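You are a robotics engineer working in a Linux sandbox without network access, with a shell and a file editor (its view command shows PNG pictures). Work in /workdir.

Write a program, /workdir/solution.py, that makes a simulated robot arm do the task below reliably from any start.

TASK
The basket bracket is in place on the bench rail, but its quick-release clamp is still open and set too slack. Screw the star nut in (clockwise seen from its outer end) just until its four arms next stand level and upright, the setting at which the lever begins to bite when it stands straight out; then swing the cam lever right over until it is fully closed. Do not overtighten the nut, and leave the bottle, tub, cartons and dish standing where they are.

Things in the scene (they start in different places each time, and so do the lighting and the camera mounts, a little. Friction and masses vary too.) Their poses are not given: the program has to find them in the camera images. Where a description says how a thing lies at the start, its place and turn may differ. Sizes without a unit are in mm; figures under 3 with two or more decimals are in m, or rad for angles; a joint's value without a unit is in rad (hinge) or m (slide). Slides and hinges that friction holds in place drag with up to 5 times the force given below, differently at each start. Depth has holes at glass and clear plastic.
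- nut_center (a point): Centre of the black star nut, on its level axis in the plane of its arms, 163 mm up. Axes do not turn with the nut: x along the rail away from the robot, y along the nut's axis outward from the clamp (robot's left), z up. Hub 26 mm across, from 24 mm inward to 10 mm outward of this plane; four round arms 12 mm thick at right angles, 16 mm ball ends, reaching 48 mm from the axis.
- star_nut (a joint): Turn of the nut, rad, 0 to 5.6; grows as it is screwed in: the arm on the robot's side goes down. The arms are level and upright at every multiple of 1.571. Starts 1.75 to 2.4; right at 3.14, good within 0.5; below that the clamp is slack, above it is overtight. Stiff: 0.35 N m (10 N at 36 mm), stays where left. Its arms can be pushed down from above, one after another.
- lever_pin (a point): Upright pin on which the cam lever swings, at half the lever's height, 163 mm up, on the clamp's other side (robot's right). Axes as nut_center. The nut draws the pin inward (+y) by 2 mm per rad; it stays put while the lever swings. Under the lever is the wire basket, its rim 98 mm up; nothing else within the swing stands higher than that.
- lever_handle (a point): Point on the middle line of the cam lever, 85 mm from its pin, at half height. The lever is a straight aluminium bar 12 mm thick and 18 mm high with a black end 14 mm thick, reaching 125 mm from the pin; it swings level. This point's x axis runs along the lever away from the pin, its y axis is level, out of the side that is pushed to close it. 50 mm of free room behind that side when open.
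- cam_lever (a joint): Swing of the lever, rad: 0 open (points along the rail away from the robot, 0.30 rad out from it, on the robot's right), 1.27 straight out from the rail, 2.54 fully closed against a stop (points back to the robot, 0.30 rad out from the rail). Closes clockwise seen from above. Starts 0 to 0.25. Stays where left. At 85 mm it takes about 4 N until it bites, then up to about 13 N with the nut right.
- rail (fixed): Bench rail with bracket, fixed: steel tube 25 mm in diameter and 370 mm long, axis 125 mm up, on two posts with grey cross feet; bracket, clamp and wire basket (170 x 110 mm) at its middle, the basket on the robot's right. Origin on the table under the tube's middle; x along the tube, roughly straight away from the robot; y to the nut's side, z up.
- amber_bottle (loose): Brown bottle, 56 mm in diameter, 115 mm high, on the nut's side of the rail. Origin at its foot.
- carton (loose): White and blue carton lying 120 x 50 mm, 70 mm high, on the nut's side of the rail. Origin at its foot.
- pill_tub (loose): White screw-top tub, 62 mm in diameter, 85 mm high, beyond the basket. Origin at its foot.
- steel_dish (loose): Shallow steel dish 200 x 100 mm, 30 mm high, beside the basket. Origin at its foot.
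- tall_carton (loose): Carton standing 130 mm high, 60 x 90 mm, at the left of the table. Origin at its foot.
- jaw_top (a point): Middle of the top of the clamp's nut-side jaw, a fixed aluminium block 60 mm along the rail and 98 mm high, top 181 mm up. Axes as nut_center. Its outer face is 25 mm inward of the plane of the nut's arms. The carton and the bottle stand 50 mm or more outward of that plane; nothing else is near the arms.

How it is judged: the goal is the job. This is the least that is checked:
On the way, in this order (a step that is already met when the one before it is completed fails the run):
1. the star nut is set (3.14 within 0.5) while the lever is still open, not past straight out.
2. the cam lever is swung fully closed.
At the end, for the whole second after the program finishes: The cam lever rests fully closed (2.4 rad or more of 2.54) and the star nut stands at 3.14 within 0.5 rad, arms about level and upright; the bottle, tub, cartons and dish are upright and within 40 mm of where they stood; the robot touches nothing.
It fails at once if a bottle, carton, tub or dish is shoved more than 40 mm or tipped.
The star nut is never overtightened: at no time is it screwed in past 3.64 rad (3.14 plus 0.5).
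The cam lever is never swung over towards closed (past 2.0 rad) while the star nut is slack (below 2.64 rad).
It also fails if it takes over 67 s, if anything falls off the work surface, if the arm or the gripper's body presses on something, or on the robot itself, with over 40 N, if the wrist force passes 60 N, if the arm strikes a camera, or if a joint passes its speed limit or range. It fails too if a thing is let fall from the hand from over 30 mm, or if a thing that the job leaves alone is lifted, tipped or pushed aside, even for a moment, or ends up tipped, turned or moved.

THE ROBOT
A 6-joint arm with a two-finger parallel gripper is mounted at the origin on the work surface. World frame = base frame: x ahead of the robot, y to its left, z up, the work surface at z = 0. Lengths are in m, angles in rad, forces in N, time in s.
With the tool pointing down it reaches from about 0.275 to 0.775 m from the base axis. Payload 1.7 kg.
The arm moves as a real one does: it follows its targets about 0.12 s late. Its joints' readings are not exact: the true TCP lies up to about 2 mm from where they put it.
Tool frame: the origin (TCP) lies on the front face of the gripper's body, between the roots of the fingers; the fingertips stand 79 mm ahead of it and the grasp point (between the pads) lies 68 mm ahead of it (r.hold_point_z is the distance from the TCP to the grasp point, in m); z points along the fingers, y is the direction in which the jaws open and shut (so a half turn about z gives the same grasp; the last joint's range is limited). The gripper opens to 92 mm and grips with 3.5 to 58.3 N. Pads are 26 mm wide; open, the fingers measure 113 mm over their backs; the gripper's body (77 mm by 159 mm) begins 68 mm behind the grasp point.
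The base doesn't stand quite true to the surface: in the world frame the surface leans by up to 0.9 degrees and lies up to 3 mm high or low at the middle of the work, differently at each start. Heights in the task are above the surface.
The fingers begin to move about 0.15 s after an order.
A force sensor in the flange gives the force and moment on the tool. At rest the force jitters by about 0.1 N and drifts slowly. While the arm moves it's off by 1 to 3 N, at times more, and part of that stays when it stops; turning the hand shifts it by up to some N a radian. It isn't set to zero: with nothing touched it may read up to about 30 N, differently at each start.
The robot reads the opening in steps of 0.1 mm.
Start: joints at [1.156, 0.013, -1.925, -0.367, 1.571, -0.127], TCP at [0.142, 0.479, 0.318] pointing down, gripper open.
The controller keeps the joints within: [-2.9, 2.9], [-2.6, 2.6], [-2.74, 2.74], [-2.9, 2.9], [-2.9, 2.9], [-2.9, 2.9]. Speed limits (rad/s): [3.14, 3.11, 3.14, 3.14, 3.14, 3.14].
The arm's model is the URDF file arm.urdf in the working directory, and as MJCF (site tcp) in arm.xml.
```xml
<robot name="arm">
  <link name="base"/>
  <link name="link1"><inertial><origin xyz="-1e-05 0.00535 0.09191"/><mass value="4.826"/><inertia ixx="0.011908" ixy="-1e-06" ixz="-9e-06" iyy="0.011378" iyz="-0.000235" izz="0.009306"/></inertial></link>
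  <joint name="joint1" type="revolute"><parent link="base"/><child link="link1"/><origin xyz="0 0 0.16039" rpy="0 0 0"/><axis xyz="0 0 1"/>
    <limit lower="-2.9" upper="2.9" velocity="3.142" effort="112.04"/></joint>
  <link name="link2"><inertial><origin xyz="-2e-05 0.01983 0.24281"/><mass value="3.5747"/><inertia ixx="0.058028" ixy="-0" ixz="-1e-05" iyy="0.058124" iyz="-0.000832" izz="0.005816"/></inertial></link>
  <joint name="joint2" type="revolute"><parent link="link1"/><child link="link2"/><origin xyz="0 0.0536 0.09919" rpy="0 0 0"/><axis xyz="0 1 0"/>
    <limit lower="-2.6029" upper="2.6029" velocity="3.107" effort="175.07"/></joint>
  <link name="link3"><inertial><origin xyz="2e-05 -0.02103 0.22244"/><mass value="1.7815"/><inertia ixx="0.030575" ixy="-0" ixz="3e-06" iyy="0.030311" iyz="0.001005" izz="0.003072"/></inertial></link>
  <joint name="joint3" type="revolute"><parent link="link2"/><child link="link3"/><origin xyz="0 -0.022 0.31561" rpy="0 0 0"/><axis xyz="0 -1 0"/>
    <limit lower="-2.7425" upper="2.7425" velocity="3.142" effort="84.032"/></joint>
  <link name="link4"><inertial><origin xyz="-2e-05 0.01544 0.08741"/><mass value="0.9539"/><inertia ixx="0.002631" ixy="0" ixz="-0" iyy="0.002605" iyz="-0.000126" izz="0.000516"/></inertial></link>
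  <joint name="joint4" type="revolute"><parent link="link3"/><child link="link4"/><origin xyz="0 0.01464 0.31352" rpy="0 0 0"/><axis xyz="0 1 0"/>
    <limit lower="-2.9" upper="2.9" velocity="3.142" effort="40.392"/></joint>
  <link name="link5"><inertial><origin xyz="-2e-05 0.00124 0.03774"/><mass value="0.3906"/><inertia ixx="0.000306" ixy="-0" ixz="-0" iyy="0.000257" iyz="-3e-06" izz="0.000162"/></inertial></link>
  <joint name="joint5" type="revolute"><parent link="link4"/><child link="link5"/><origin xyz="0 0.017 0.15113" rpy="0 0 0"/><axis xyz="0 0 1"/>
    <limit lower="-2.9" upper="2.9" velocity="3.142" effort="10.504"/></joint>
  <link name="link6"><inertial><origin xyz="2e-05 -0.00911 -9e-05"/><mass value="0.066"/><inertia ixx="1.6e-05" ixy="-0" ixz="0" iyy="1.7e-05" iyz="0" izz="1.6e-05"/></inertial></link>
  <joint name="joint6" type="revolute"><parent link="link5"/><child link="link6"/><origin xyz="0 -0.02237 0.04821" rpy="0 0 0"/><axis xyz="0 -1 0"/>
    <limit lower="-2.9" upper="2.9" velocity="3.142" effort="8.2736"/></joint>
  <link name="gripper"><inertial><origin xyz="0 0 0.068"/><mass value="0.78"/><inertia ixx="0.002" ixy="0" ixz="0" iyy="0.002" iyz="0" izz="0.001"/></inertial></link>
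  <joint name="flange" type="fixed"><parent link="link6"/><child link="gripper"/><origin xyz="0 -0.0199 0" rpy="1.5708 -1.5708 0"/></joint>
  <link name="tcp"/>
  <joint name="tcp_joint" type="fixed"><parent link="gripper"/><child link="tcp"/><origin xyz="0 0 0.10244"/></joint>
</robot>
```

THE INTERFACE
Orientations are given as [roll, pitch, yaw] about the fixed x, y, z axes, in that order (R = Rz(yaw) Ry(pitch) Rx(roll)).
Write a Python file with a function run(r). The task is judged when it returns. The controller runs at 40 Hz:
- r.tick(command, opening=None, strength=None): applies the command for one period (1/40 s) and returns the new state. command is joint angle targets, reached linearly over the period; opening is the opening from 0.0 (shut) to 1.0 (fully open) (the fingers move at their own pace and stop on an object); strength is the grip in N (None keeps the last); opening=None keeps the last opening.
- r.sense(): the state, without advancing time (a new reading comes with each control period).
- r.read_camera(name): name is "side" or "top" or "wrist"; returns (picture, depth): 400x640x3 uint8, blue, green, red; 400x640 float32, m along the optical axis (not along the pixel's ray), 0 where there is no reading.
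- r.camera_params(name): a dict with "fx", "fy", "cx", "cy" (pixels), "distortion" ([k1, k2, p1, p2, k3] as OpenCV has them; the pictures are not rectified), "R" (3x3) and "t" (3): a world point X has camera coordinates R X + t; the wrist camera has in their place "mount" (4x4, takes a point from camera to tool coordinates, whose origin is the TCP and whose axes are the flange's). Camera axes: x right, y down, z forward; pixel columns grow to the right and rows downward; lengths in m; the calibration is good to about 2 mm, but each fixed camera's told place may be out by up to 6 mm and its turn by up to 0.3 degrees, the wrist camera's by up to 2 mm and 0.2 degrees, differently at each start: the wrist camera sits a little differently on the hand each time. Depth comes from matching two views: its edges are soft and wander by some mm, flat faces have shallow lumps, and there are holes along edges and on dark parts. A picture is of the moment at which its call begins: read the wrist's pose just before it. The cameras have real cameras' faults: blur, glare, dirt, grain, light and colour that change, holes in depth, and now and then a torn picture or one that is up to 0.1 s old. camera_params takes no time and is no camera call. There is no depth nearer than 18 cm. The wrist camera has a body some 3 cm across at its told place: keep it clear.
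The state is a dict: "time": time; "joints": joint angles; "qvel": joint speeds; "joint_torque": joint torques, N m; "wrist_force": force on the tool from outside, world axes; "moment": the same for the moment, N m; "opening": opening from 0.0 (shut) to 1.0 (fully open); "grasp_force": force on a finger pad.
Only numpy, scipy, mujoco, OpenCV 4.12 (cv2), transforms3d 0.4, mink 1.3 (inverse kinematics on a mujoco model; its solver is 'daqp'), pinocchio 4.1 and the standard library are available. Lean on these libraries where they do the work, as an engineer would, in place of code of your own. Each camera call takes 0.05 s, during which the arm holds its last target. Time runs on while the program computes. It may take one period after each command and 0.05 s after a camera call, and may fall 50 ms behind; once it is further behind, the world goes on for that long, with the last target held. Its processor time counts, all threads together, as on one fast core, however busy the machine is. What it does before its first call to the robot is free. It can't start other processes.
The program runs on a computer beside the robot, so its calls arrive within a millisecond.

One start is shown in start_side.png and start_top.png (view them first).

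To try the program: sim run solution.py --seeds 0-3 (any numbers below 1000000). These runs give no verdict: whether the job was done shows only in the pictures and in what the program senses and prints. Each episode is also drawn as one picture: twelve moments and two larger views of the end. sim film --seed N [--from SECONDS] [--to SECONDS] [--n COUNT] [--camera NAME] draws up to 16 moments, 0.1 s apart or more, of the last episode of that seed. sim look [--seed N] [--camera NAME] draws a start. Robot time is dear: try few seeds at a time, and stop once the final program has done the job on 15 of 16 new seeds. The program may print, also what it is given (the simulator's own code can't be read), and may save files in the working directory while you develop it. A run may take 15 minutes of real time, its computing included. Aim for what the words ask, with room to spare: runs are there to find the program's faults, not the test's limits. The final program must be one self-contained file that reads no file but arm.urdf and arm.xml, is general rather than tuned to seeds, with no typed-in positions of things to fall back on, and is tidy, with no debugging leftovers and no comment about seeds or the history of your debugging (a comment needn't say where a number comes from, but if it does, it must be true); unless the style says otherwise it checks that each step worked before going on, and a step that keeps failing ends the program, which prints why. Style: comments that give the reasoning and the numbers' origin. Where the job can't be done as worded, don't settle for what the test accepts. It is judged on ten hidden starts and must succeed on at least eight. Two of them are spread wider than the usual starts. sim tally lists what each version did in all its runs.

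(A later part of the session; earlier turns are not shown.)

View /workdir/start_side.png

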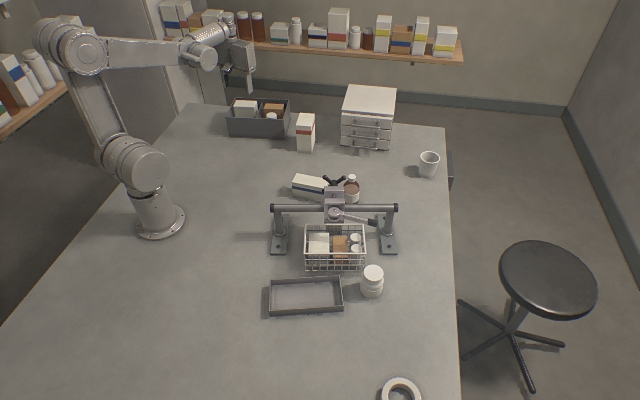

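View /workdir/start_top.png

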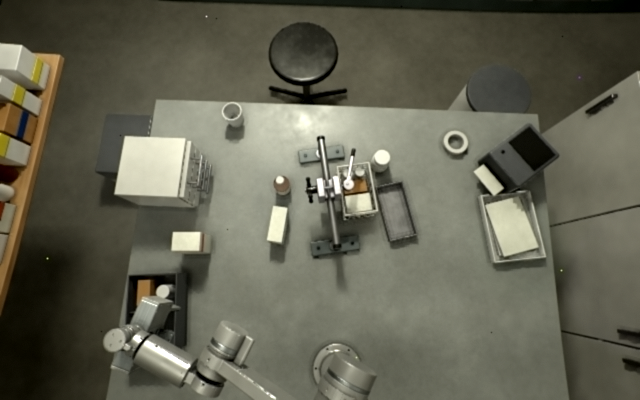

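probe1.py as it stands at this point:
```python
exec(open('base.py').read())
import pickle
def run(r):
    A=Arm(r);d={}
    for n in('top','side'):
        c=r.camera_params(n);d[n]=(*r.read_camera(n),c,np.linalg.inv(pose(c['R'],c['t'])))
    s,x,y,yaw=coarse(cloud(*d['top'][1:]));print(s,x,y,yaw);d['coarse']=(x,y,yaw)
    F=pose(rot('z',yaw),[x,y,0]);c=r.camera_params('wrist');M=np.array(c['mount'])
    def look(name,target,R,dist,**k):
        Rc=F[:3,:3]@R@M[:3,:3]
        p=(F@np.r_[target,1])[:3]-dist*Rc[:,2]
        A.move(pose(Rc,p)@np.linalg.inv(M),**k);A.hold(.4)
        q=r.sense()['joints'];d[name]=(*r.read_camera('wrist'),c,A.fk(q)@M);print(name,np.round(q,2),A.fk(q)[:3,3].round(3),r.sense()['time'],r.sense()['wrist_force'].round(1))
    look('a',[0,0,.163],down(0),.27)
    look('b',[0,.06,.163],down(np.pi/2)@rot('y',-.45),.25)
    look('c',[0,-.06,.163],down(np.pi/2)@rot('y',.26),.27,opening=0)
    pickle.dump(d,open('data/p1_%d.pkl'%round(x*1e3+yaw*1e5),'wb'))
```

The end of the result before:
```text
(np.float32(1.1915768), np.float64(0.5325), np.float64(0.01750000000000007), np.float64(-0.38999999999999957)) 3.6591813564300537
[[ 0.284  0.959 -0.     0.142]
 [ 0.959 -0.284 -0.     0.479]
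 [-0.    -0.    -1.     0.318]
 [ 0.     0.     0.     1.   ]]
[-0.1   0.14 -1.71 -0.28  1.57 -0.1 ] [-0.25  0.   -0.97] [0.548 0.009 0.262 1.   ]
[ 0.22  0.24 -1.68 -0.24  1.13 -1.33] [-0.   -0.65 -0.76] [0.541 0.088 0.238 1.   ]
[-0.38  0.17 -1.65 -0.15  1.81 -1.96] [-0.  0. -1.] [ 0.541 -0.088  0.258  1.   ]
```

```bash
cd /workdir; sim run probe1.py --seeds 0-2; cat > show.py <<'E'
import pickle,cv2,numpy as np,glob
for k,f in enumerate(sorted(glob.glob('data/p1_*'))):
    d=pickle.load(open(f,'rb'));o=[]
    for n in 'abc':
        p,z=d[n][:2]
        o.append(cv2.hconcat([p,cv2.applyColorMap((np.clip((z-.18)/.3,0,1)*255).astype('uint8'),cv2.COLORMAP_TURBO)]))
    cv2.imwrite(f'z{k}.png',cv2.vconcat(o))
E
python show.py
```

View /workdir/z0.png

View /workdir/z1.png

```text
seed 0: ran (8.67 s, 1.12 s of it while the program computed)
  peaks (forces smoothed over 0.04 s; joint_speed as a share of its limit): {'wrist_N': 1.49, 'joint_speed': 0.38}
  printed:
    1.2116221 0.5325 0.01750000000000007 -0.38999999999999957
    a [-0.07  0.1  -1.76 -0.28  1.57  0.32] [0.534 0.028 0.341] 3.5667 [  7.8   1.9 -13.3]
    b [ 0.21  0.39 -1.36  0.08  1.2  -0.92] [0.57  0.134 0.309] 5.9417 [  4.5   7.1 -15.8]
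    c [-0.37 -0.06 -1.96 -0.33  1.83 -1.55] [ 0.483 -0.078  0.334] 7.3667 [  4.6   8.3 -12.5]
seed 1: ran (8.4 s, 0.8 s of it while the program computed)
  peaks (forces smoothed over 0.04 s; joint_speed as a share of its limit): {'wrist_N': 1.17, 'joint_speed': 0.39}
  printed:
    1.1376612 0.5475 0.022500000000000075 0.18000000000000094
    a [-0.06  0.13 -1.72 -0.28  1.57 -0.24] [0.544 0.032 0.341] 3.225 [-2.1 -7.6 -3.4]
    b [ 0.27  0.17 -1.8  -0.36  1.12 -1.47] [0.516 0.141 0.309] 5.6 [ 1.9 -5.  -2.4]
    c [-0.32  0.22 -1.56 -0.09  1.8  -2.09] [ 0.558 -0.084  0.334] 7.1 [ 2.4 -6.9 -4.1]
seed 2: ran (8.6 s, 0.88 s of it while the program computed)
  peaks (forces smoothed over 0.04 s; joint_speed as a share of its limit): {'wrist_N': 1.16, 'joint_speed': 0.38}
  printed:
    1.1218443 0.6275 -0.007499999999999951 0.06000000000000083
    a [-0.1   0.38 -1.41 -0.22  1.57 -0.16] [0.625 0.003 0.341] 3.375 [ -1.3  -3.6 -11.3]
    b [ 0.18  0.43 -1.45 -0.25  1.12 -1.43] [0.611 0.114 0.309] 5.8 [ -0.3  -2.7 -11. ]
    c [-0.34  0.44 -1.29 -0.06  1.81 -1.98] [ 0.625 -0.115  0.334] 7.3 [ -0.5  -2.5 -11.4]
seed 0 drawn, picture: /workdir/pics/film_4_0.png
seed 1 drawn, picture: /workdir/pics/film_4_1.png
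seed 2 drawn, picture: /workdir/pics/film_4_2.png
3 run
```

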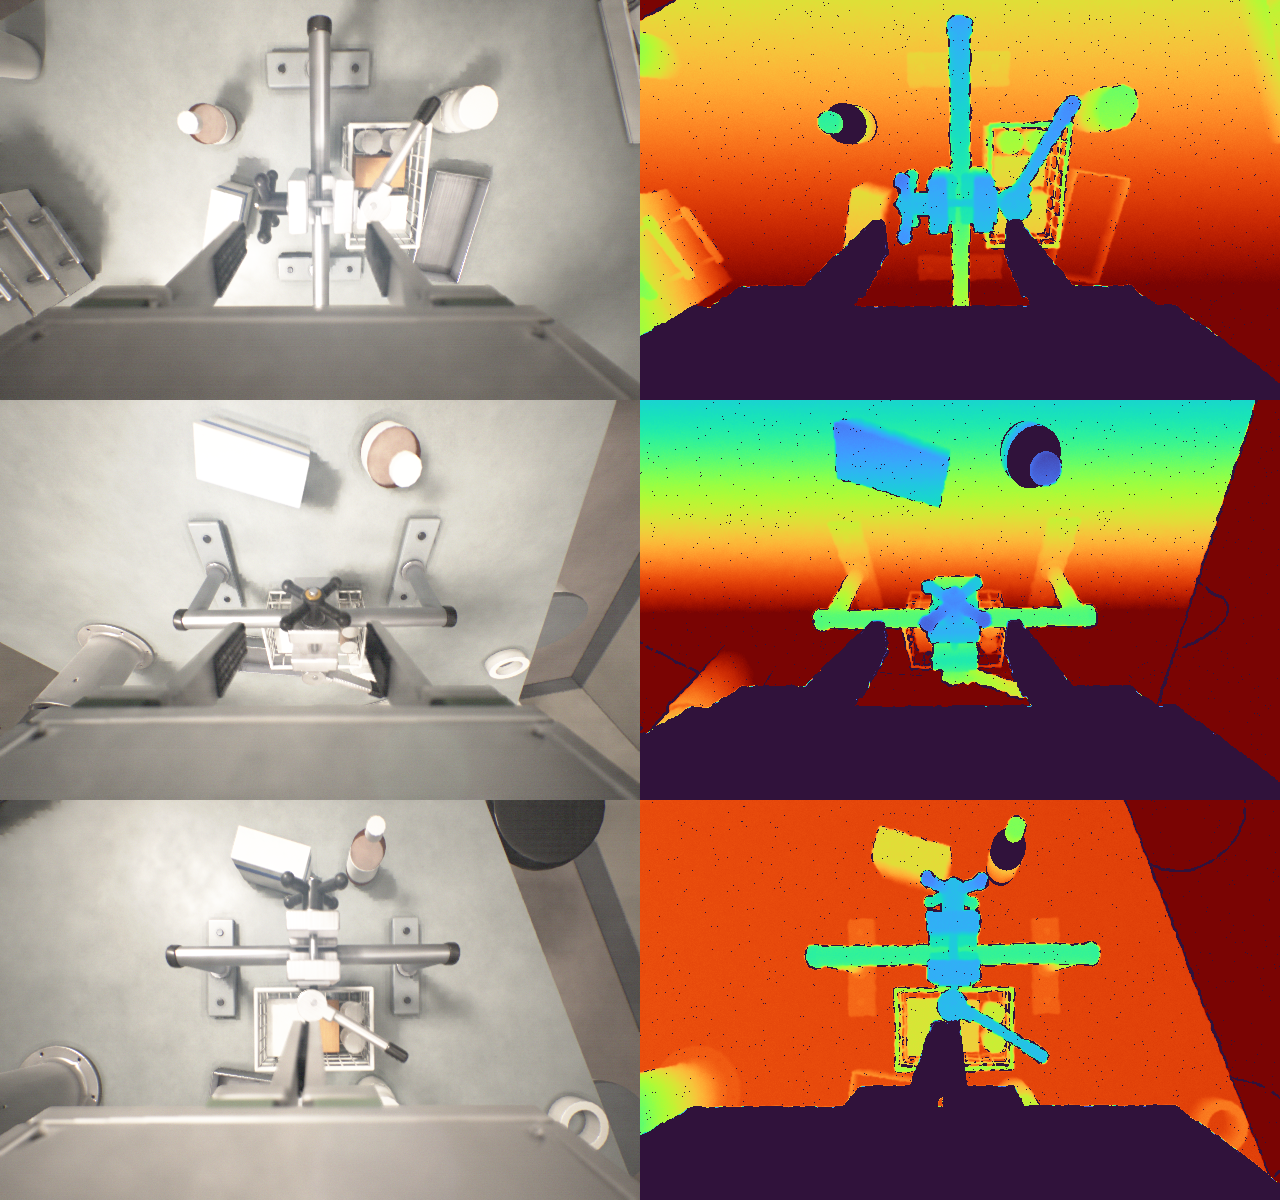

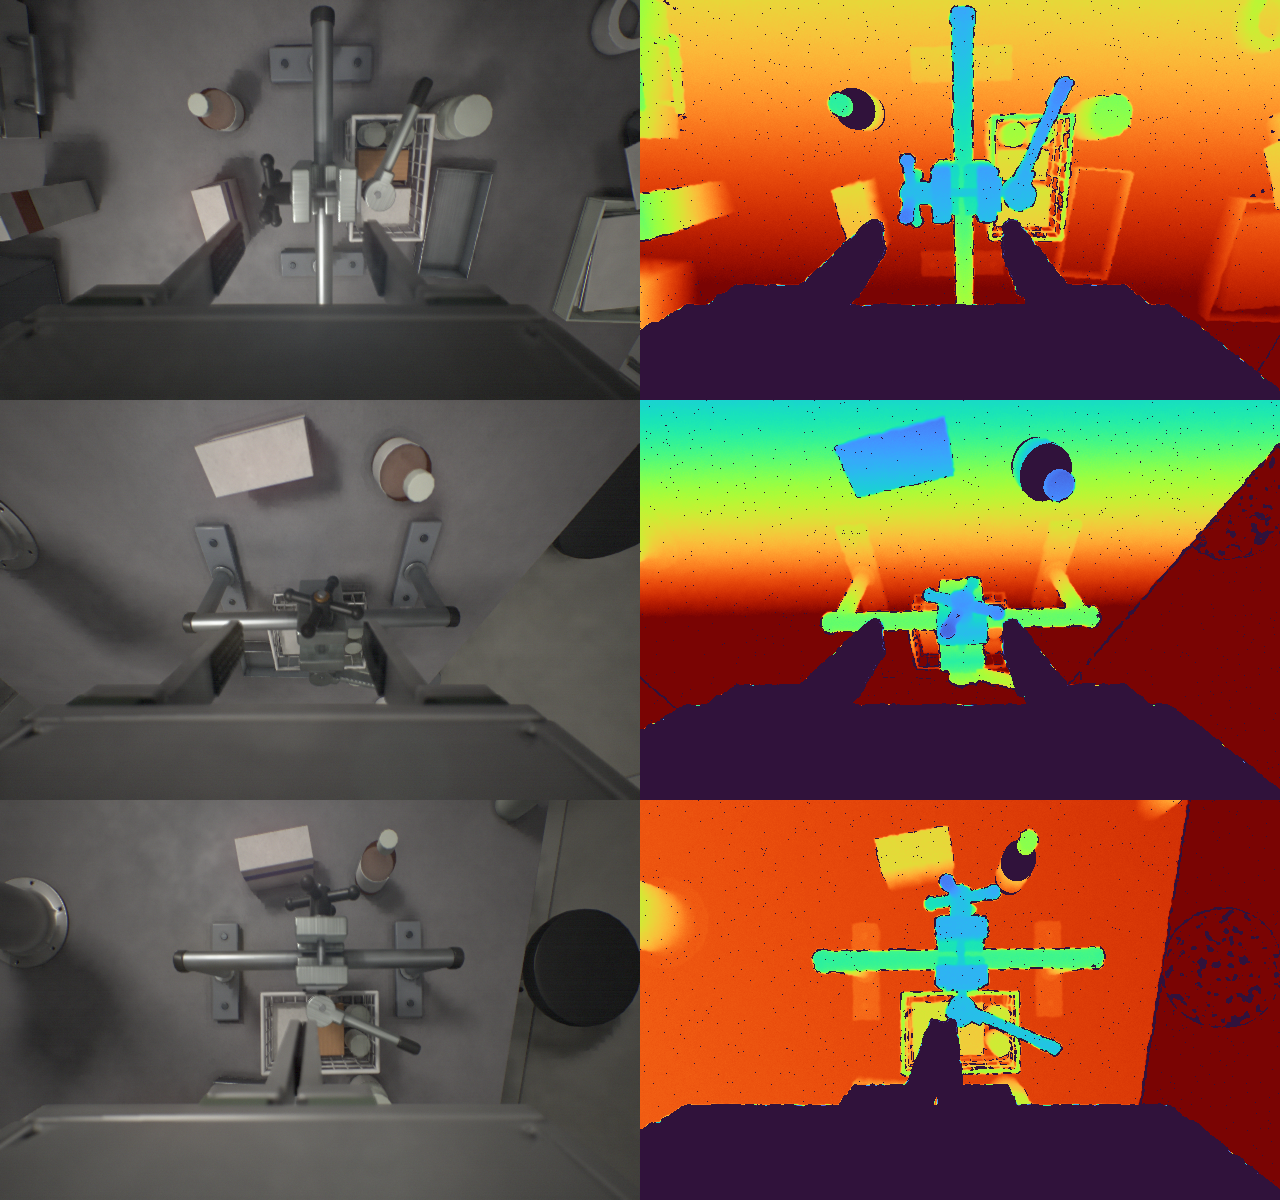

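```bash
cd /workdir; cat > an1.py <<'E'
exec(open('base.py').read())
import pickle,glob
from scipy.optimize import least_squares
def table(P):
    Q=P[abs(P[:,2])<.02][::7]
    for tol in(.01,.004,.003):
        c=np.linalg.lstsq(np.c_[Q[:,:2],np.ones(len(Q))],Q[:,2],rcond=None)[0]
        Q=Q[abs(np.c_[Q[:,:2],np.ones(len(Q))]@c-Q[:,2])<tol]
    return c
def plot(Ps,i,j,ri,rj,s=2500):
    im=np.full((int((rj[1]-rj[0])*s),int((ri[1]-ri[0])*s),3),255,'u1')
    for g in np.arange(-.3,.3,.01):
        col=(150,)*3 if abs(round(g*100))%5==0 else (230,)*3
        u=int((g-ri[0])*s);v=int((rj[1]-g)*s);cv2.line(im,(u,0),(u,2000),col);cv2.line(im,(0,v),(2000,v),col)
    for P,col in zip(Ps,[(0,0,255),(0,160,0),(255,0,0)]):
        for p in P: cv2.circle(im,(int((p[i]-ri[0])*s),int((rj[1]-p[j])*s)),1,col,-1)
    return im
for k,f in enumerate(sorted(glob.glob('data/p1_*'))):
    d=pickle.load(open(f,'rb'));x,y,yaw=d['coarse'];Ps=[]
    for n in ['top','side','a','b','c']:
        P=(cloud(*d[n][1:])-[x,y,0])@rot('z',yaw);P=P[np.hypot(P[:,0],P[:,1])<.35]
        c=table(P);Q=P[(abs(P[:,0])>.045)&(abs(P[:,0])<.17)&(abs(P[:,1])<.025)&(P[:,2]>.115)&(P[:,2]<.15)]
        s=least_squares(lambda p:np.hypot(Q[:,1]-p[0]-p[1]*Q[:,0],Q[:,2]-p[2]-p[3]*Q[:,0])-.0125,[0,0,.125,0],loss='soft_l1',f_scale=.001)
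        print(n,(c*1e3).round(1),(s.x*1e3).round(1),np.std(s.fun).round(4))
        if n in 'abc':Ps.append(P[(P[:,2]>.105)&(P[:,2]<.22)])
    a=plot([P[P[:,2]>.142] for P in Ps],0,1,(-.06,.15),(-.15,.11),3000)
    b=plot([P[abs(P[:,0])<.06] for P in Ps],1,2,(-.11,.12),(.1,.23),3000)
    c=plot([P[(P[:,1]>.055)&(P[:,1]<.1)] for P in Ps],0,2,(-.11,.12),(.1,.23),3000)
    r=cv2.vconcat([b,c]);cv2.imwrite(f'z{k}.png',cv2.hconcat([a,cv2.resize(r,(r.shape[1],a.shape[0]))]))
E
python an1.py
```

View /workdir/z0.png

View /workdir/z1.png

View /workdir/pics/film_4_0.png

```text
top [-4.6  6.4  2.9] [  0.9  17.9 127.5  -1.2] 0.0033
side [-10.2   8.5   7. ] [ -4.9   2.7 129.3 -13.2] 0.0032
a [-6.3  1.5  3.6] [ -4.7  10.2 127.8  -3.6] 0.001
b [-4.  -1.6  5.2] [ -4.   10.9 129.9  -3.9] 0.0014
c [-9.5 -1.   1.7] [ -5.   11.1 126.3  -9.1] 0.0008
top [-11.9   2.9  -3.1] [  2.2   2.3 120.7 -13. ] 0.0031
side [-15.    0.6  -0.5] [-11.9  18.3 121.2 -12.8] 0.0032
a [-19.9  -5.7   1.9] [ -9.1  14.7 125.9 -17.9] 0.0009
b [-15.1  -8.5   3.2] [ -9.7  12.6 127.5 -13.8] 0.0019
c [-19.8  -4.9   0.4] [-10.5  14.6 124.7 -19.9] 0.0008
top [6.6 9.3 0.6] [  0.6  -9.1 124.9  13.2] 0.0033
side [ 6.6 11.1 -2.3] [  6.9  -3.8 122.2  11.6] 0.0031
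a [-2.9  0.8 -0.6] [ -3.1  -7.7 123.7  -0.2] 0.0009
b [4.1 1.5 1.1] [ -2.8  -7.1 125.9   3.8] 0.0013
c [-2.3  4.3 -2.4] [ -2.8  -8.1 122.3  -2.4] 0.0007
```

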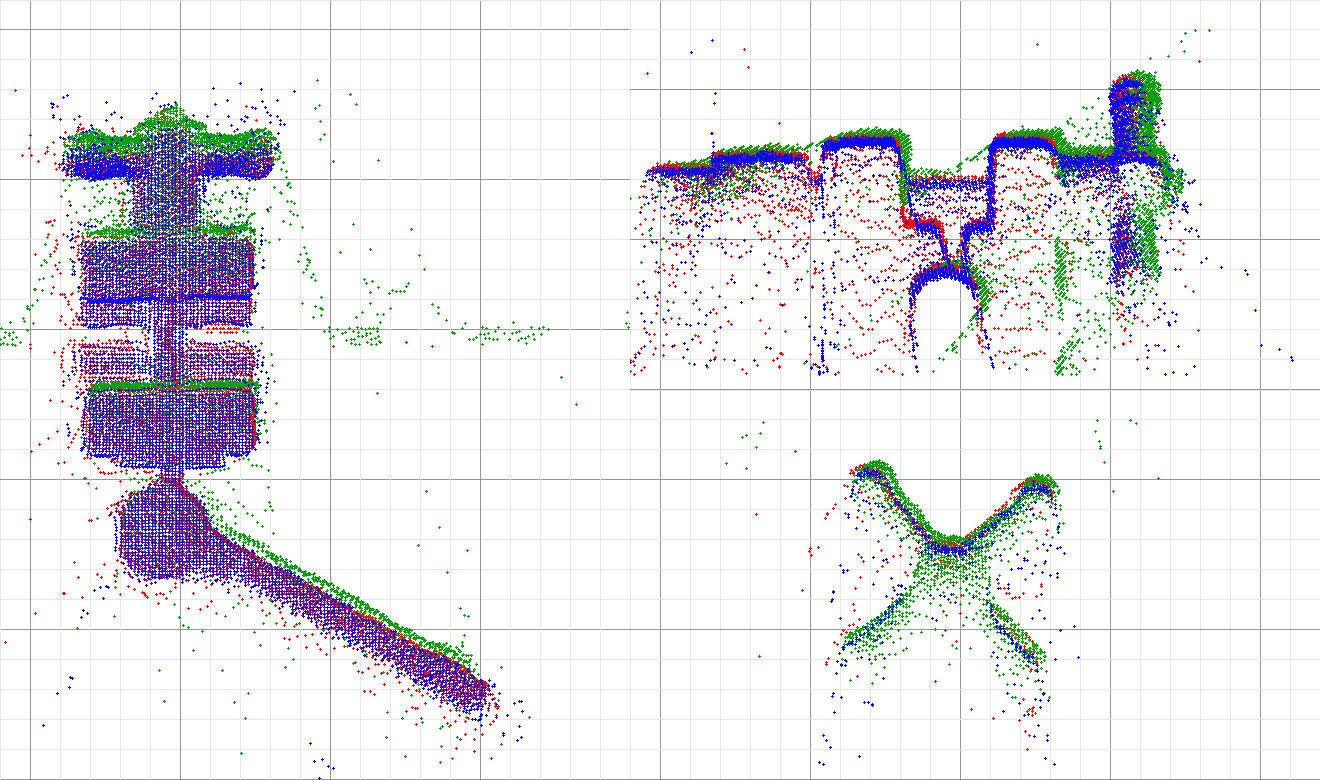

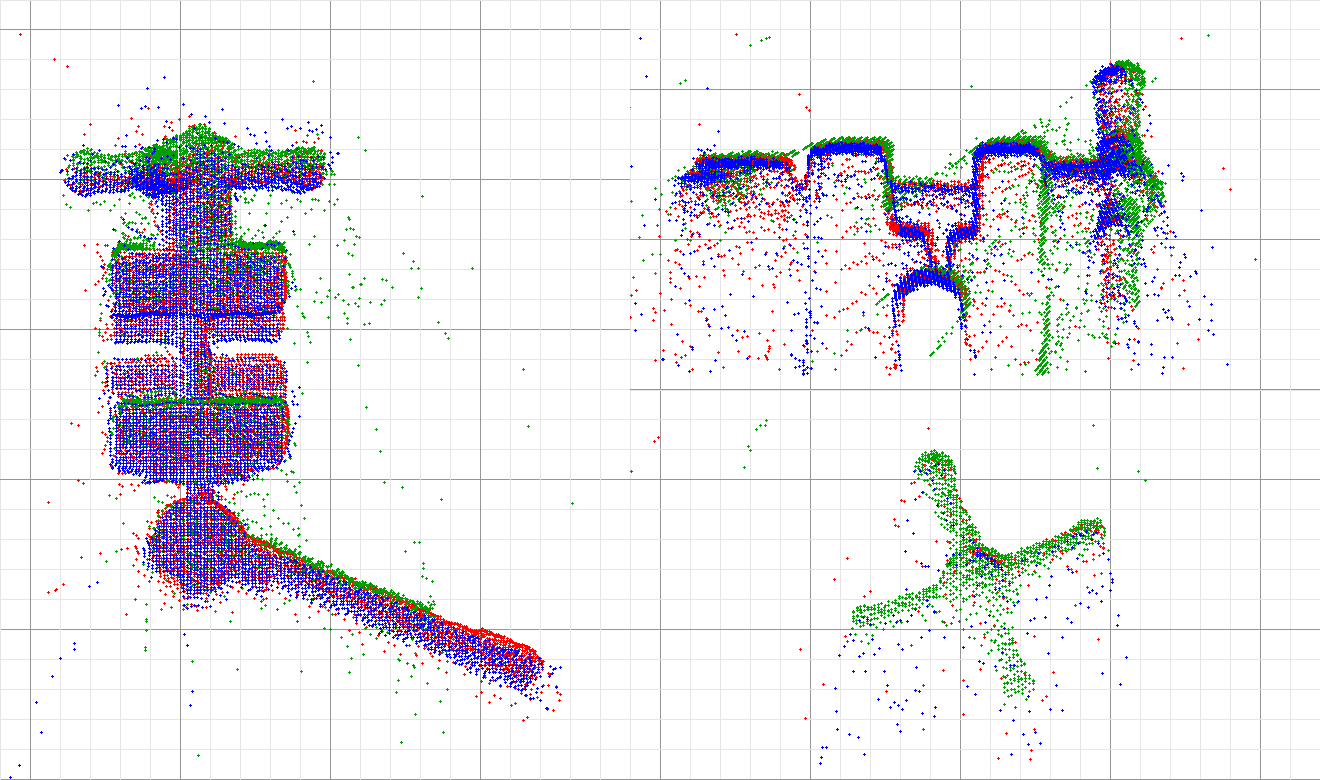

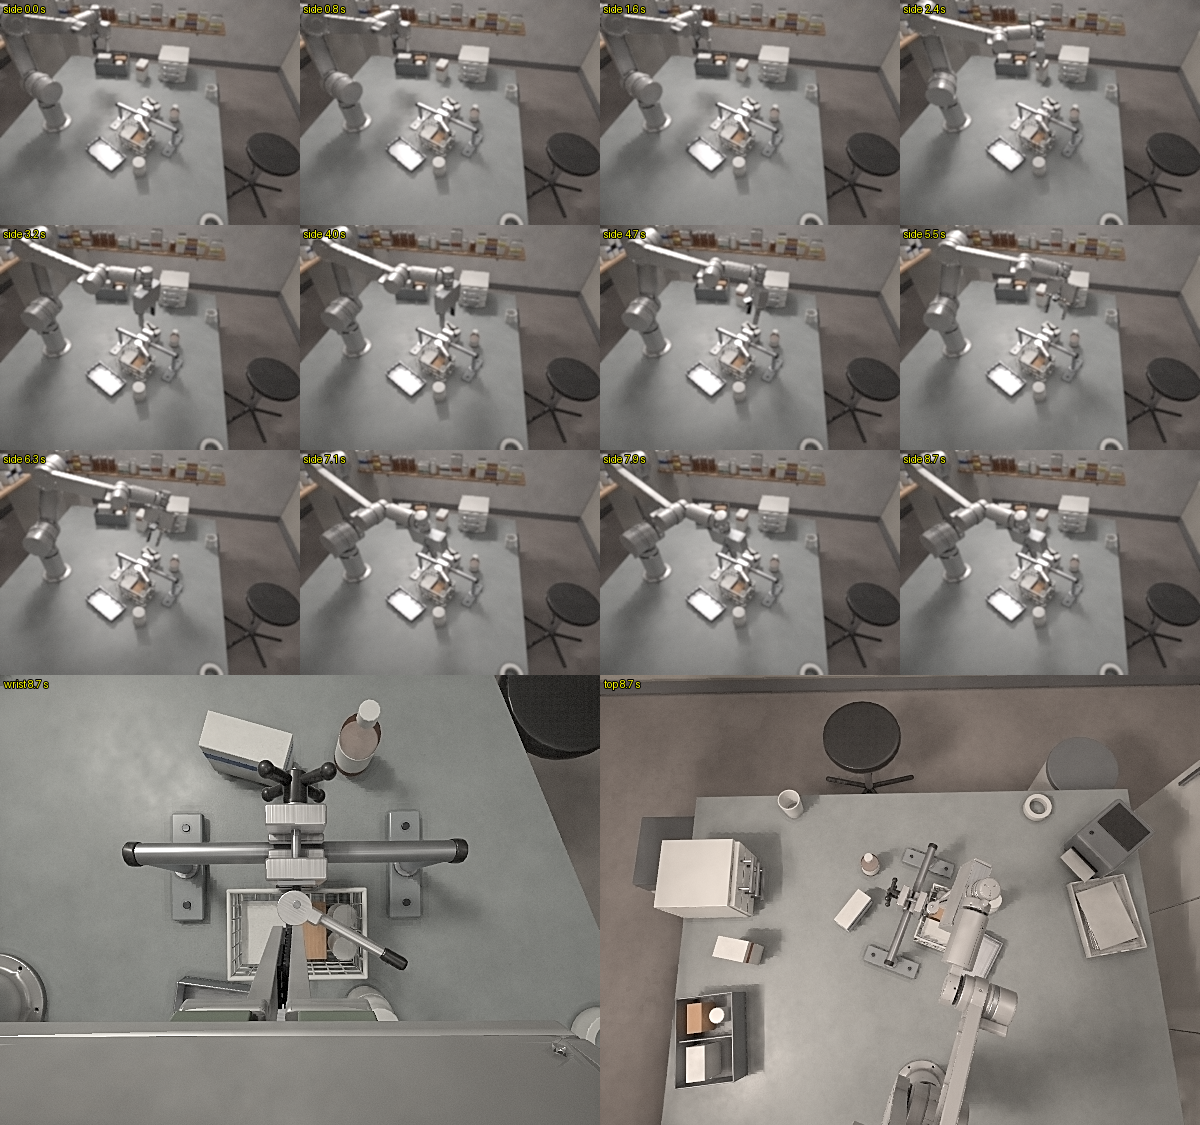

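```bash
cd /workdir; cat > solution.py <<'E'
"""Set the star nut of a quick-release clamp, then swing its cam lever shut.

A fixed camera finds the rail roughly; the wrist camera's depth then measures rail, nut and
lever. Both parts are pushed along their arcs with the shut fingertips, and each result is
checked with the wrist camera before the program goes on.

Units are m, rad, N and s. The "rail frame" has its origin on the table under the tube's
middle, x along the tube away from the robot, y to the nut's side and z up.
"""
import cv2
import mink
import mujoco
import numpy as np
from scipy.optimize import least_squares
from scipy.spatial.transform import Rotation

# From the task description.
DT = 1 / 40
TIP = 0.079                  # fingertips ahead of the TCP
FINGER_HALF_WIDTH = 0.013
TUBE_RADIUS, TUBE_Z, TUBE_HALF_LENGTH = 0.0125, 0.125, 0.185
AXIS_Z = 0.163               # height of the nut's axis and of the lever's middle
HUB_RADIUS, SPOKE_RADIUS, BALL_RADIUS = 0.013, 0.006, 0.008
BALL_ORBIT = 0.048 - BALL_RADIUS
LEVER_LENGTH, LEVER_HALF_HEIGHT, LEVER_END_HALF_THICKNESS = 0.125, 0.009, 0.007
LEVER_SPLAY = 0.30           # angle between the rail and the lever at swing 0
LEVER_STOP = 2.54
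QUARTER = np.pi / 2

# The clamp's build, measured in wrist depth images. These only say where on the
# detected rail to search; the nut's centre and the pin are fitted in every run.
NUT_Y, PIN_Y = 0.061, -0.062
TIP_HALF_THICKNESS = 0.007   # of the two shut fingertips, judged from a wrist picture

NUT_GOOD = 0.15              # under a third of the 0.5 allowed
LEVER_GOOD = 2.48            # more than halfway from the 2.4 allowed to the stop
PUSH_LIMIT = 52.0            # leaves room for the arm's lag below the 60 N wrist limit
BUMP_LIMIT = 12.0            # in free space; well over the sensor's error while moving
TOUCH = 4.0                  # just over that error
HOVER_Z = 0.235              # fingertip height that clears an upright nut arm (0.211)
TRIES = 3


class Failure(Exception):
    """A step did not work; the message says why."""


def rot(axis, angle):
    return Rotation.from_euler(axis, angle).as_matrix()


def pose(rotation, position):
    matrix = np.eye(4)
    matrix[:3, :3], matrix[:3, 3] = rotation, position
    return matrix


def down(yaw):
    """Tool pointing down; its jaws move along y at yaw 0 and along x at a quarter turn."""
    return rot("z", yaw) @ np.diag([1.0, -1.0, -1.0])


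def to_frame(frame, points):
    return (points - frame[:3, 3]) @ frame[:3, :3]


def ease(duration):
    """Minimum-jerk progress from 0 to 1, one value per control period."""
    steps = int(np.ceil(duration / DT))
    u = np.arange(1, steps + 1) / steps
    return u ** 3 * (10 - 15 * u + 6 * u ** 2)


# ---------------------------------------------------------------------------- the arm

class Arm:
    """Moves the fingertips and reports their place and load, all in `self.frame`."""

    def __init__(self, r):
        self.r = r
        self.config = mink.Configuration(mujoco.MjModel.from_xml_path("arm.xml"))
        self.task = mink.FrameTask("tcp", "site", position_cost=1.0, orientation_cost=0.3)
        self.frame = np.eye(4)
        self.force_zero = np.zeros(3)
        self.state = r.sense()
        self.command = np.array(self.state["joints"])

    def tcp(self, joints):
        self.config.update(np.array(joints))
        return self.config.get_transform_frame_to_world("tcp", "site").as_matrix()

    def tip(self, joints=None):
        """Fingertip position for the given joints, or else for the sensed ones."""
        tcp = self.tcp(self.state["joints"] if joints is None else joints)
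        return to_frame(self.frame, tcp[:3, 3] + TIP * tcp[:3, 2])

    def force(self):
        return (self.state["wrist_force"] - self.force_zero) @ self.frame[:3, :3]

    def solve(self, rotation, tip):
        """Joints for a fingertip pose, on the same branch as the last command."""
        target = self.frame @ pose(rotation, tip - TIP * rotation[:, 2])
        self.task.set_target(mink.SE3.from_matrix(target))
        self.config.update(self.command)
        for _ in range(80):
            if np.linalg.norm(self.task.compute_error(self.config)) < 1e-5:
                return self.config.q.copy()
            step = mink.solve_ik(self.config, [self.task], 1.0, "daqp", damping=1e-5)
            self.config.integrate_inplace(step / max(1.0, np.abs(step).max() / 0.3), 1.0)
        raise Failure(f"the point {np.round(target[:3, 3], 3)} is out of reach")

    def tick(self, joints, opening=None):
        self.command = joints
        # Full grip keeps the shut fingers from yielding under a push from the side.
        self.state = self.r.tick(joints, opening, 58.0)

    def hold(self, duration):
        for _ in range(round(duration / DT)):
            self.tick(self.command)

    def zero_force(self):
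        """Come to rest, touching nothing, and take the reading as zero."""
        self.hold(0.25)
        readings = []
        for _ in range(6):
            self.tick(self.command)
            readings.append(self.state["wrist_force"])
        self.force_zero = np.mean(readings, axis=0)

    def travel(self, rotation, tip, opening):
        """Joint-space move above the clamp, peaking at half the joints' speed limit."""
        start, goal = self.command, self.solve(rotation, tip)
        for u in ease(max(0.9, 1.875 * np.abs(goal - start).max() / 1.5)):
            self.tick(start + u * (goal - start), opening)

    def line(self, rotation, tip, speed, limit=np.inf):
        """Straight move at a mean speed; stops and returns False if the load passes the limit."""
        start = self.tip(self.command)
        for u in ease(max(0.4, np.linalg.norm(tip - start) / speed)):
            self.tick(self.solve(rotation, start + u * (tip - start)))
            if np.linalg.norm(self.force()) > limit:
                return False
        return True

    def lower(self, rotation, tip):
        """Shut the fingers above a point and lower them to it; False if they bump on the way."""
        self.travel(rotation, np.r_[tip[:2], HOVER_Z], opening=0.0)
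        for _ in range(80):
            if self.state["opening"] < 0.02:
                break
            self.tick(self.command)
        else:
            raise Failure("the fingers do not shut")
        self.zero_force()
        if not self.line(rotation, tip, 0.04, BUMP_LIMIT):
            return False
        self.zero_force()
        return True

    def withdraw(self, rotation, back):
        """Step back from the pushed part first, so that rising does not drag it."""
        self.line(rotation, self.tip(self.command) + back, 0.025)
        self.line(rotation, np.r_[self.tip(self.command)[:2], HOVER_Z], 0.08)


# ---------------------------------------------------------------------------- seeing

def cloud(depth, params, camera):
    """World points of a depth image taken from the pose `camera`."""
    rows, cols = np.nonzero(depth > 0)
    if len(rows) == 0:
        return np.empty((0, 3))
    matrix = np.array([[params["fx"], 0, params["cx"]], [0, params["fy"], params["cy"]], [0, 0, 1]])
    rays = cv2.undistortPoints(np.c_[cols, rows].astype(np.float32)[:, None], matrix,
                               np.array(params["distortion"], float))[:, 0]
    points = np.c_[rays, np.ones(len(rays))] * depth[rows, cols, None]
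    return points @ camera[:3, :3].T + camera[:3, 3]


def match_rail(points):
    """Score and frame of the best match of the rail's outline in a height map of the reach."""
    cell, corner, shape = 0.005, np.array([0.1, -0.55]), (180, 220)
    index = np.floor((points[:, :2] - corner) / cell).astype(int)
    inside = ((index >= 0) & (index < shape)).all(axis=1)
    height = np.zeros(shape, np.float32)
    np.maximum.at(height, tuple(index[inside].T), points[inside, 2].astype(np.float32))
    raised = height > TUBE_Z - TUBE_RADIUS

    def share(image, mask):
        return cv2.filter2D(image.astype(np.float32), -1, (mask / mask.sum()).astype(np.float32))

    x, y = np.mgrid[-45:46, -45:46] * cell
    best_score, best_frame = -np.inf, None
    for yaw in np.arange(-0.9, 0.91, 0.04):
        along = np.abs(x * np.cos(yaw) + y * np.sin(yaw))
        across = np.abs(y * np.cos(yaw) - x * np.sin(yaw))
        span = (along > 0.05) & (along < TUBE_HALF_LENGTH)
        tube = span & (across < TUBE_RADIUS)
        clamp = (along < 0.03) & (across < 0.04)
        air = (span & (across > 0.02) & (across < 0.04)) | ((along > 0.19) & (across < 0.02))
        # A perfect match scores 1.5: a bar at tube height, a higher middle, air all round.
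        score = (share(raised & (height < 0.15), tube) - share(raised, air)
                 + 0.5 * share((height > 0.155) & (height < 0.2), clamp))
        peak = np.unravel_index(score.argmax(), shape)
        if score[peak] > best_score:
            best_score = score[peak]
            best_frame = pose(rot("z", yaw), np.r_[corner + (np.array(peak) + 0.5) * cell, 0.0])
    return best_score, best_frame


def fit_rail(points):
    """Correction to the rail frame in which `points` are given, or None if no tube fits."""
    x, y, z = points.T
    tube = points[(abs(x) > 0.05) & (abs(x) < 0.165) & (abs(y) < 0.03) & (abs(z - 0.13) < 0.018)]
    if min(np.sum(tube[:, 0] > 0), np.sum(tube[:, 0] < 0)) < 100:
        return None
    # The last parameter is the tube's slope, which comes from the table's lean.
    fit = least_squares(
        lambda p: np.hypot(tube[:, 1] - p[0] - p[1] * tube[:, 0],
                           tube[:, 2] - TUBE_Z - p[2] - p[3] * tube[:, 0]) - TUBE_RADIUS,
        [np.median(tube[:, 1]), 0.0, 0.0, 0.0], loss="soft_l1", f_scale=0.001)
    shift, turn, rise, _ = fit.x
    # The jaws' tops mark the middle of the rail.
    jaws = x[(abs(x) < 0.06) & (abs(y - shift) < 0.035) & (abs(z - rise - 0.181) < 0.005)]
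    if len(jaws) < 100 or np.median(np.abs(fit.fun)) > 0.002:
        return None
    middle = np.percentile(jaws, [5, 95]).mean()
    return pose(rot("z", np.arctan(turn)), [middle, shift + turn * middle, rise])


def nut_distance(points, centre, rise):
    """Signed distance to the star nut whose arm on the robot's side is `rise` above level."""
    x, y, z = (points - centre).T
    u = np.abs(-x * np.cos(rise) + z * np.sin(rise))
    v = np.abs(x * np.sin(rise) + z * np.cos(rise))
    along, across = np.maximum(u, v), np.hypot(np.minimum(u, v), y)
    spoke = np.hypot(np.maximum(along - BALL_ORBIT, 0), across) - SPOKE_RADIUS
    ball = np.hypot(along - BALL_ORBIT, across) - BALL_RADIUS
    hub = np.maximum(np.hypot(x, z) - HUB_RADIUS, y - 0.010)
    return np.minimum(np.minimum(spoke, ball), hub)


def fit_nut(points, expected):
    """(centre, rise) of the nut, or None. The star looks the same every quarter turn, so
    the rise nearest to `expected` is taken."""
    guess = np.array([0.0, NUT_Y, AXIS_Z])
    x, y, z = (points - guess).T
    radius = np.hypot(x, z)
    near = (abs(y) < 0.016) & (radius < 0.055) & (z > -0.035)
    points, spokes = points[near], points[near & (radius > 0.02)]
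    if len(spokes) < 80:
        return None
    rise = min(np.arange(0, QUARTER, 0.04),
               key=lambda a: np.minimum(np.abs(nut_distance(spokes, guess, a)), 0.006).sum())
    fit = least_squares(lambda p: nut_distance(points, p[:3], p[3]), np.r_[guess, rise],
                        loss="cauchy", f_scale=0.0015, x_scale=[1, 1, 1, 30])
    centre, rise = fit.x[:3], fit.x[3]
    on_model = np.mean(np.abs(nut_distance(spokes, centre, rise)) < 0.003)
    if on_model < 0.6 or np.linalg.norm(centre - guess) > 0.01:
        return None
    return centre, rise + QUARTER * np.round((expected - rise) / QUARTER)


def lever_axes(swing):
    """Unit vectors along the lever and in the direction in which it closes."""
    turn = rot("z", -LEVER_SPLAY - swing)
    return turn[:, 0], -turn[:, 1]


def fit_lever(points):
    """(pin, swing) from the middle line of the lever's top face, or None."""
    x, y, z = (points - [0.0, PIN_Y, AXIS_Z + LEVER_HALF_HEIGHT]).T
    radius = np.hypot(x, y)
    top = (abs(z) < 0.006) & (y < 0) & (radius > 0.03) & (radius < LEVER_LENGTH)
    if top.sum() < 100:
        return None
    rough = np.median(-np.arctan2(y[top], x[top])) - LEVER_SPLAY
    bar = np.c_[x, y][top]
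    bar = bar[np.abs(bar @ lever_axes(rough)[1][:2]) < 0.014]
    if len(bar) < 100 or np.ptp(np.linalg.norm(bar, axis=1)) < 0.06:
        return None
    # The pin is on the nut's axis, x = 0. The extra term holds its y when the lever
    # stands straight out and so says nothing about it.
    fit = least_squares(lambda p: np.r_[(bar - [0, p[0]]) @ lever_axes(p[1])[1][:2], 3 * p[0]],
                        [0.0, rough])
    return np.array([0.0, PIN_Y + fit.x[0], AXIS_Z]), fit.x[1]


def find_rail_roughly(r):
    for name in ("top", "side") * TRIES:
        params = r.camera_params(name)
        camera = np.linalg.inv(pose(params["R"], params["t"]))
        score, frame = match_rail(cloud(r.read_camera(name)[1], params, camera))
        if score > 0.75:
            return frame
    raise Failure("the fixed cameras do not show the rail")


def look(arm, target, lean, distance):
    """Rail-frame points seen by the wrist camera from `distance` off `target`, leaning out to
    the nut's side by `lean`. The nut's arms stay beyond the 18 cm at which depth begins."""
    params = arm.r.camera_params("wrist")
    mount = np.array(params["mount"])
    # The camera is pitched towards the fingers; the hand makes up for that.
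    rotation = down(QUARTER) @ rot("y", -lean - np.arcsin(mount[0, 2]))
    eye = np.array(target) - distance * rotation @ mount[:3, 2]
    arm.travel(rotation, eye + rotation @ ([0, 0, TIP] - mount[:3, 3]), opening=1.0)
    arm.hold(0.4)  # the arm's lag plus the age of a stale picture, with some to spare
    clouds = []
    for _ in range(2):
        camera = arm.tcp(arm.r.sense()["joints"]) @ mount
        clouds.append(cloud(arm.r.read_camera("wrist")[1], params, camera))
    return to_frame(arm.frame, np.vstack(clouds))


def look_from_above(arm, attempt):
    """Shows the whole rail, the lever at any swing and the nut's inner side."""
    return look(arm, [0.015 * attempt, -0.06, AXIS_Z], 0.0, 0.27)


def look_at_nut(arm, attempt):
    return look(arm, [-0.015 * attempt, NUT_Y, AXIS_Z], 0.6, 0.26)


def refine_rail(arm):
    """Put the arm's frame on the rail; returns the points seen, in the new frame."""
    for attempt in range(TRIES):
        points = look_from_above(arm, attempt)
        correction = fit_rail(points)
        if correction is not None:
            arm.frame = arm.frame @ correction
            return to_frame(correction, points)
    raise Failure("the wrist camera does not show the rail where the fixed camera saw it")


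def measure_nut(arm, expected, more_points=np.empty((0, 3))):
    for attempt in range(TRIES):
        nut = fit_nut(np.vstack([look_at_nut(arm, attempt), more_points]), expected)
        if nut is not None:
            print(f"nut at {np.pi - nut[1]:.2f} rad")
            return nut
    raise Failure("the star nut cannot be made out")


def measure_lever(arm):
    for attempt in range(TRIES):
        lever = fit_lever(look_from_above(arm, attempt))
        if lever is not None:
            print(f"lever at {lever[1]:.2f} rad")
            return lever
    raise Failure("the cam lever cannot be made out")


# ---------------------------------------------------------------------------- pushing

def nut_axes(rise):
    """Unit vectors along the pushed arm and in the direction in which it screws in."""
    return np.array([-np.cos(rise), 0, np.sin(rise)]), np.array([-np.sin(rise), 0, -np.cos(rise)])


def push_nut(arm, centre, rise):
    """Bring the raised arm on the robot's side down to level. Returns the rise it was felt
    to reach.

    The arm may stand almost upright, where pressing from above cannot turn it. So the
    near lower edge of the fingertips is set behind its ball and led along the ball's arc: the
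    edge pushes sideways at first and downwards at the end, always square to the arm.
    """
    rotation = down(QUARTER)

    def tip_at(angle):
        outward, forward = nut_axes(angle)
        edge = centre + BALL_ORBIT * outward - BALL_RADIUS * forward
        return edge + [TIP_HALF_THICKNESS * np.sin(angle), 0, 0]

    reached = rise
    forward = nut_axes(rise)[1]
    gap = 0.008
    if arm.lower(rotation, tip_at(rise) - gap * forward):
        angle, give = rise, 0.0
        while angle > -0.2:
            outward, forward = nut_axes(angle)
            force = arm.force()
            if np.linalg.norm(force) > PUSH_LIMIT:
                break
            # Progress is read from the sensed joints, since the arm yields under load.
            actual = angle - (arm.tip() - tip_at(angle)) @ forward / BALL_ORBIT
            if -force @ forward > TOUCH:
                reached = actual
            if actual < 0.03:
                break
            if gap > 0:
                gap = max(0.0, gap - 0.008 * DT)
            else:
                angle -= 0.2 * DT
            give = np.clip(give + 0.0003 * DT * (force @ outward), -0.003, 0.003)
            arm.tick(arm.solve(rotation, tip_at(angle) - gap * forward + give * outward))
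    arm.withdraw(rotation, -0.012 * forward)
    return reached


def push_lever(arm, pin, swing):
    """Sweep the lever to its stop, turning the hand with it. Returns whether the stop was felt."""
    radius = LEVER_LENGTH - 0.013
    behind = FINGER_HALF_WIDTH + LEVER_END_HALF_THICKNESS

    def rotation_at(angle):
        return down(QUARTER - LEVER_SPLAY - angle)

    def tip_at(angle):
        outward, forward = lever_axes(angle)
        return pin + radius * outward - behind * forward - [0, 0, LEVER_HALF_HEIGHT + 0.002]

    angle = swing - 0.012 / radius
    stopped = False
    if arm.lower(rotation_at(angle), tip_at(angle)):
        speed, give, drag = 0.0, 0.0, []
        while angle < LEVER_STOP + 0.15:
            outward, forward = lever_axes(angle)
            force = arm.force()
            if np.linalg.norm(force) > PUSH_LIMIT:
                break
            actual = angle + (arm.tip() - tip_at(angle)) @ forward / radius
            push = -force @ forward
            if actual < LEVER_STOP - 0.1:
                drag.append(push)
            elif push > max(drag, default=0.0) + 10:
                stopped = True
                break
            slow = angle < swing + 0.05 or angle > LEVER_STOP - 0.2
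            speed += np.clip((0.08 if slow else 0.35) - speed, -0.6 * DT, 0.6 * DT)
            angle += speed * DT
            give = np.clip(give + 0.0003 * DT * (force @ outward), -0.005, 0.005)
            arm.tick(arm.solve(rotation_at(angle), tip_at(angle) + give * outward))
    arm.withdraw(rotation_at(angle), -0.015 * lever_axes(angle)[1])
    return stopped


# ---------------------------------------------------------------------------- the job

def set_nut(arm, seen_from_above):
    # The nut starts 0.74 to 1.39 rad short of its setting; expect the middle of that range.
    centre, rise = measure_nut(arm, 1.06, seen_from_above)
    for _ in range(TRIES):
        _, rise = measure_nut(arm, push_nut(arm, centre, rise))
        if abs(rise) < NUT_GOOD:
            return
        if rise < 0:
            raise Failure(f"the nut went {-rise:.2f} rad past its setting")
    raise Failure(f"the nut stays {rise:.2f} rad short of its setting; the lever is left open")


def close_lever(arm):
    # Measured only now, because screwing the nut in has moved the pin.
    pin, swing = measure_lever(arm)
    for _ in range(TRIES):
        stopped = push_lever(arm, pin, swing)
        _, swing = measure_lever(arm)
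        if stopped and swing > LEVER_GOOD:
            return
    raise Failure(f"the lever stays at {swing:.2f} rad and was not felt to reach its stop")


def run(r):
    cv2.setNumThreads(1)  # the time of all threads is charged
    arm = Arm(r)
    try:
        arm.frame = find_rail_roughly(r)
        set_nut(arm, refine_rail(arm))
        close_lever(arm)
        print("done: nut set, lever closed")
    except Failure as failure:
        print(f"stopped: {failure}")
E
cat > mkdev.py <<'E'
# builds dev.py = solution.py + logging
s=open('solution.py').read()+'''
import pickle as _p, os as _os
_run=run;_L={'t':[],'ev':[],'looks':[]};_ph=['']
_tick=Arm.tick
def _t(s,j,opening=None):
    _tick(s,j,opening);_L['t'].append((_ph[0],s.state['time'],s.tip(j),s.tip(),s.force(),s.state['opening']))
Arm.tick=_t
def _wrap(n):
    f=globals()[n]
    def g(*a,**k):
        old=_ph[0];_ph[0]=n;o=f(*a,**k);_ph[0]=old
        if n=='look': _L['looks'].append(o[(o[:,2]>.09)&(np.abs(o[:,:2])<.25).all(1)].astype('f4'))
        else: _L['ev'].append((n,[x for x in a if isinstance(x,float) or (isinstance(x,np.ndarray) and x.size<20)],o))
        return o
    globals()[n]=g
for _n in('look','push_nut','push_lever','fit_nut','fit_lever','match_rail','fit_rail'):_wrap(_n)
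def run(r):
    try:_run(r)
    finally:
        F=_L['ev'][0][2][1];tag='%d_%d'%(F[0,3]*1e4,F[1,3]*1e4);print('log',tag)
        _p.dump(_L,open('data/log_%s.pkl'%tag,'wb'))
'''
open('dev.py','w').write(s)
E
python - <<'E'
from solution import *
import pickle,glob,time
cv2.setNumThreads(1)
for f in sorted(glob.glob('data/p1_*')):
    d=pickle.load(open(f,'rb'))
    for n in('side','top'):
        t=time.time();s,F=match_rail(cloud(*d[n][1:]));print(n,s,F[:2,3],F[1,0],time.time()-t)
    P={n:cloud(*d[n][1:]) for n in 'abc'}
    C=fit_rail(to_frame(F,P['c']));print(C[:3,3],C[1,0]);F=F@C
    P={n:to_frame(F,P[n]) for n in P};P['bc']=np.vstack([P['b'],P['c']])
    for n in P:
        c,e=fit_nut(P[n],1.06);l=fit_lever(P[n]);Q=P[n];x,y,z=(Q-c).T;rr=np.hypot(x,z);S=Q[(abs(y)<.016)&(rr>.02)&(rr<.055)&(z>-.035)]
        print(' ',n,(c*1e3).round(1),round(e,3),len(S),np.mean(abs(nut_distance(S,c,e))<.003).round(2),end=' ')
        if l:
            Q=Q[abs(Q[:,2]-.172)<.006]-l[0];a,b=lever_axes(l[1]);Q=Q[abs(Q@b)<.008]
            print((l[0]*1e3).round(1),round(l[1],3),np.percentile(Q@a,99.7).round(4),end='')
        print()
E
```

```text
side 0.97299874 [0.5275 0.0125] -0.37092046941298223 2.534789800643921
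top 1.2112875 [0.5375 0.0175] -0.37092046941298223 2.241685390472412
[-0.0082381  -0.0068464   0.00127267] 0.0010199523120197802
  a [ -2.   62.4 164.6] 0.868 727 0.93 [  0.  -58.8 163. ] 0.221 0.1201
  b [  1.3  63.4 166.2] 0.866 1101 0.93 [  0.  -55.8 163. ] 0.191 0.1175
  c [ -0.4  62.1 162.7] 0.87 844 0.94 [  0.  -59.6 163. ] 0.226 0.1212
  bc [  1.1  63.6 165.3] 0.865 1932 0.9 [  0.  -56.5 163. ] 0.234 0.1229
side 1.0400958 [0.5575 0.0125] 0.1790295734258251 2.318493366241455
top 1.1326895 [0.5525 0.0275] 0.1790295734258251 1.934112548828125
[ 0.00035172 -0.01439353 -0.00043701] 0.01450143256152746
  a [ -0.2  63.8 163.6] 1.209 736 0.92 [  0.  -56.6 163. ] 0.1 0.1219
  b [  0.7  63.5 164.9] 1.205 986 0.93 
  c [ -0.7  62.5 162.4] 1.209 806 0.9 [  0.  -59.3 163. ] 0.109 0.1212
  bc [  0.4  63.6 163.9] 1.206 1798 0.91 [  0.  -55.4 163. ] 0.139 0.1224
side 0.9032559 [ 0.6225 -0.0075] 0.059964006479445435 1.9129326343536377
top 1.1138602 [ 0.6275 -0.0075] 0.059964006479445435 2.09049391746521
[-0.00723238 -0.00271553 -0.002676  ] -0.007873117215093543
  a [ -2.7  62.1 164.4] 1.002 711 0.92 [  0.  -59.1 163. ] 0.18 0.1205
  b [  1.   62.4 166.1] 1.003 1033 0.92 [  0.  -56.7 163. ] 0.151 0.1163
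  c [  0.3  62.1 162.9] 1.001 842 0.95 [  0.  -59.9 163. ] 0.177 0.1217
  bc [  0.8  62.9 164.7] 1.001 1866 0.93 [  0.  -57.6 163. ] 0.182 0.1224
```

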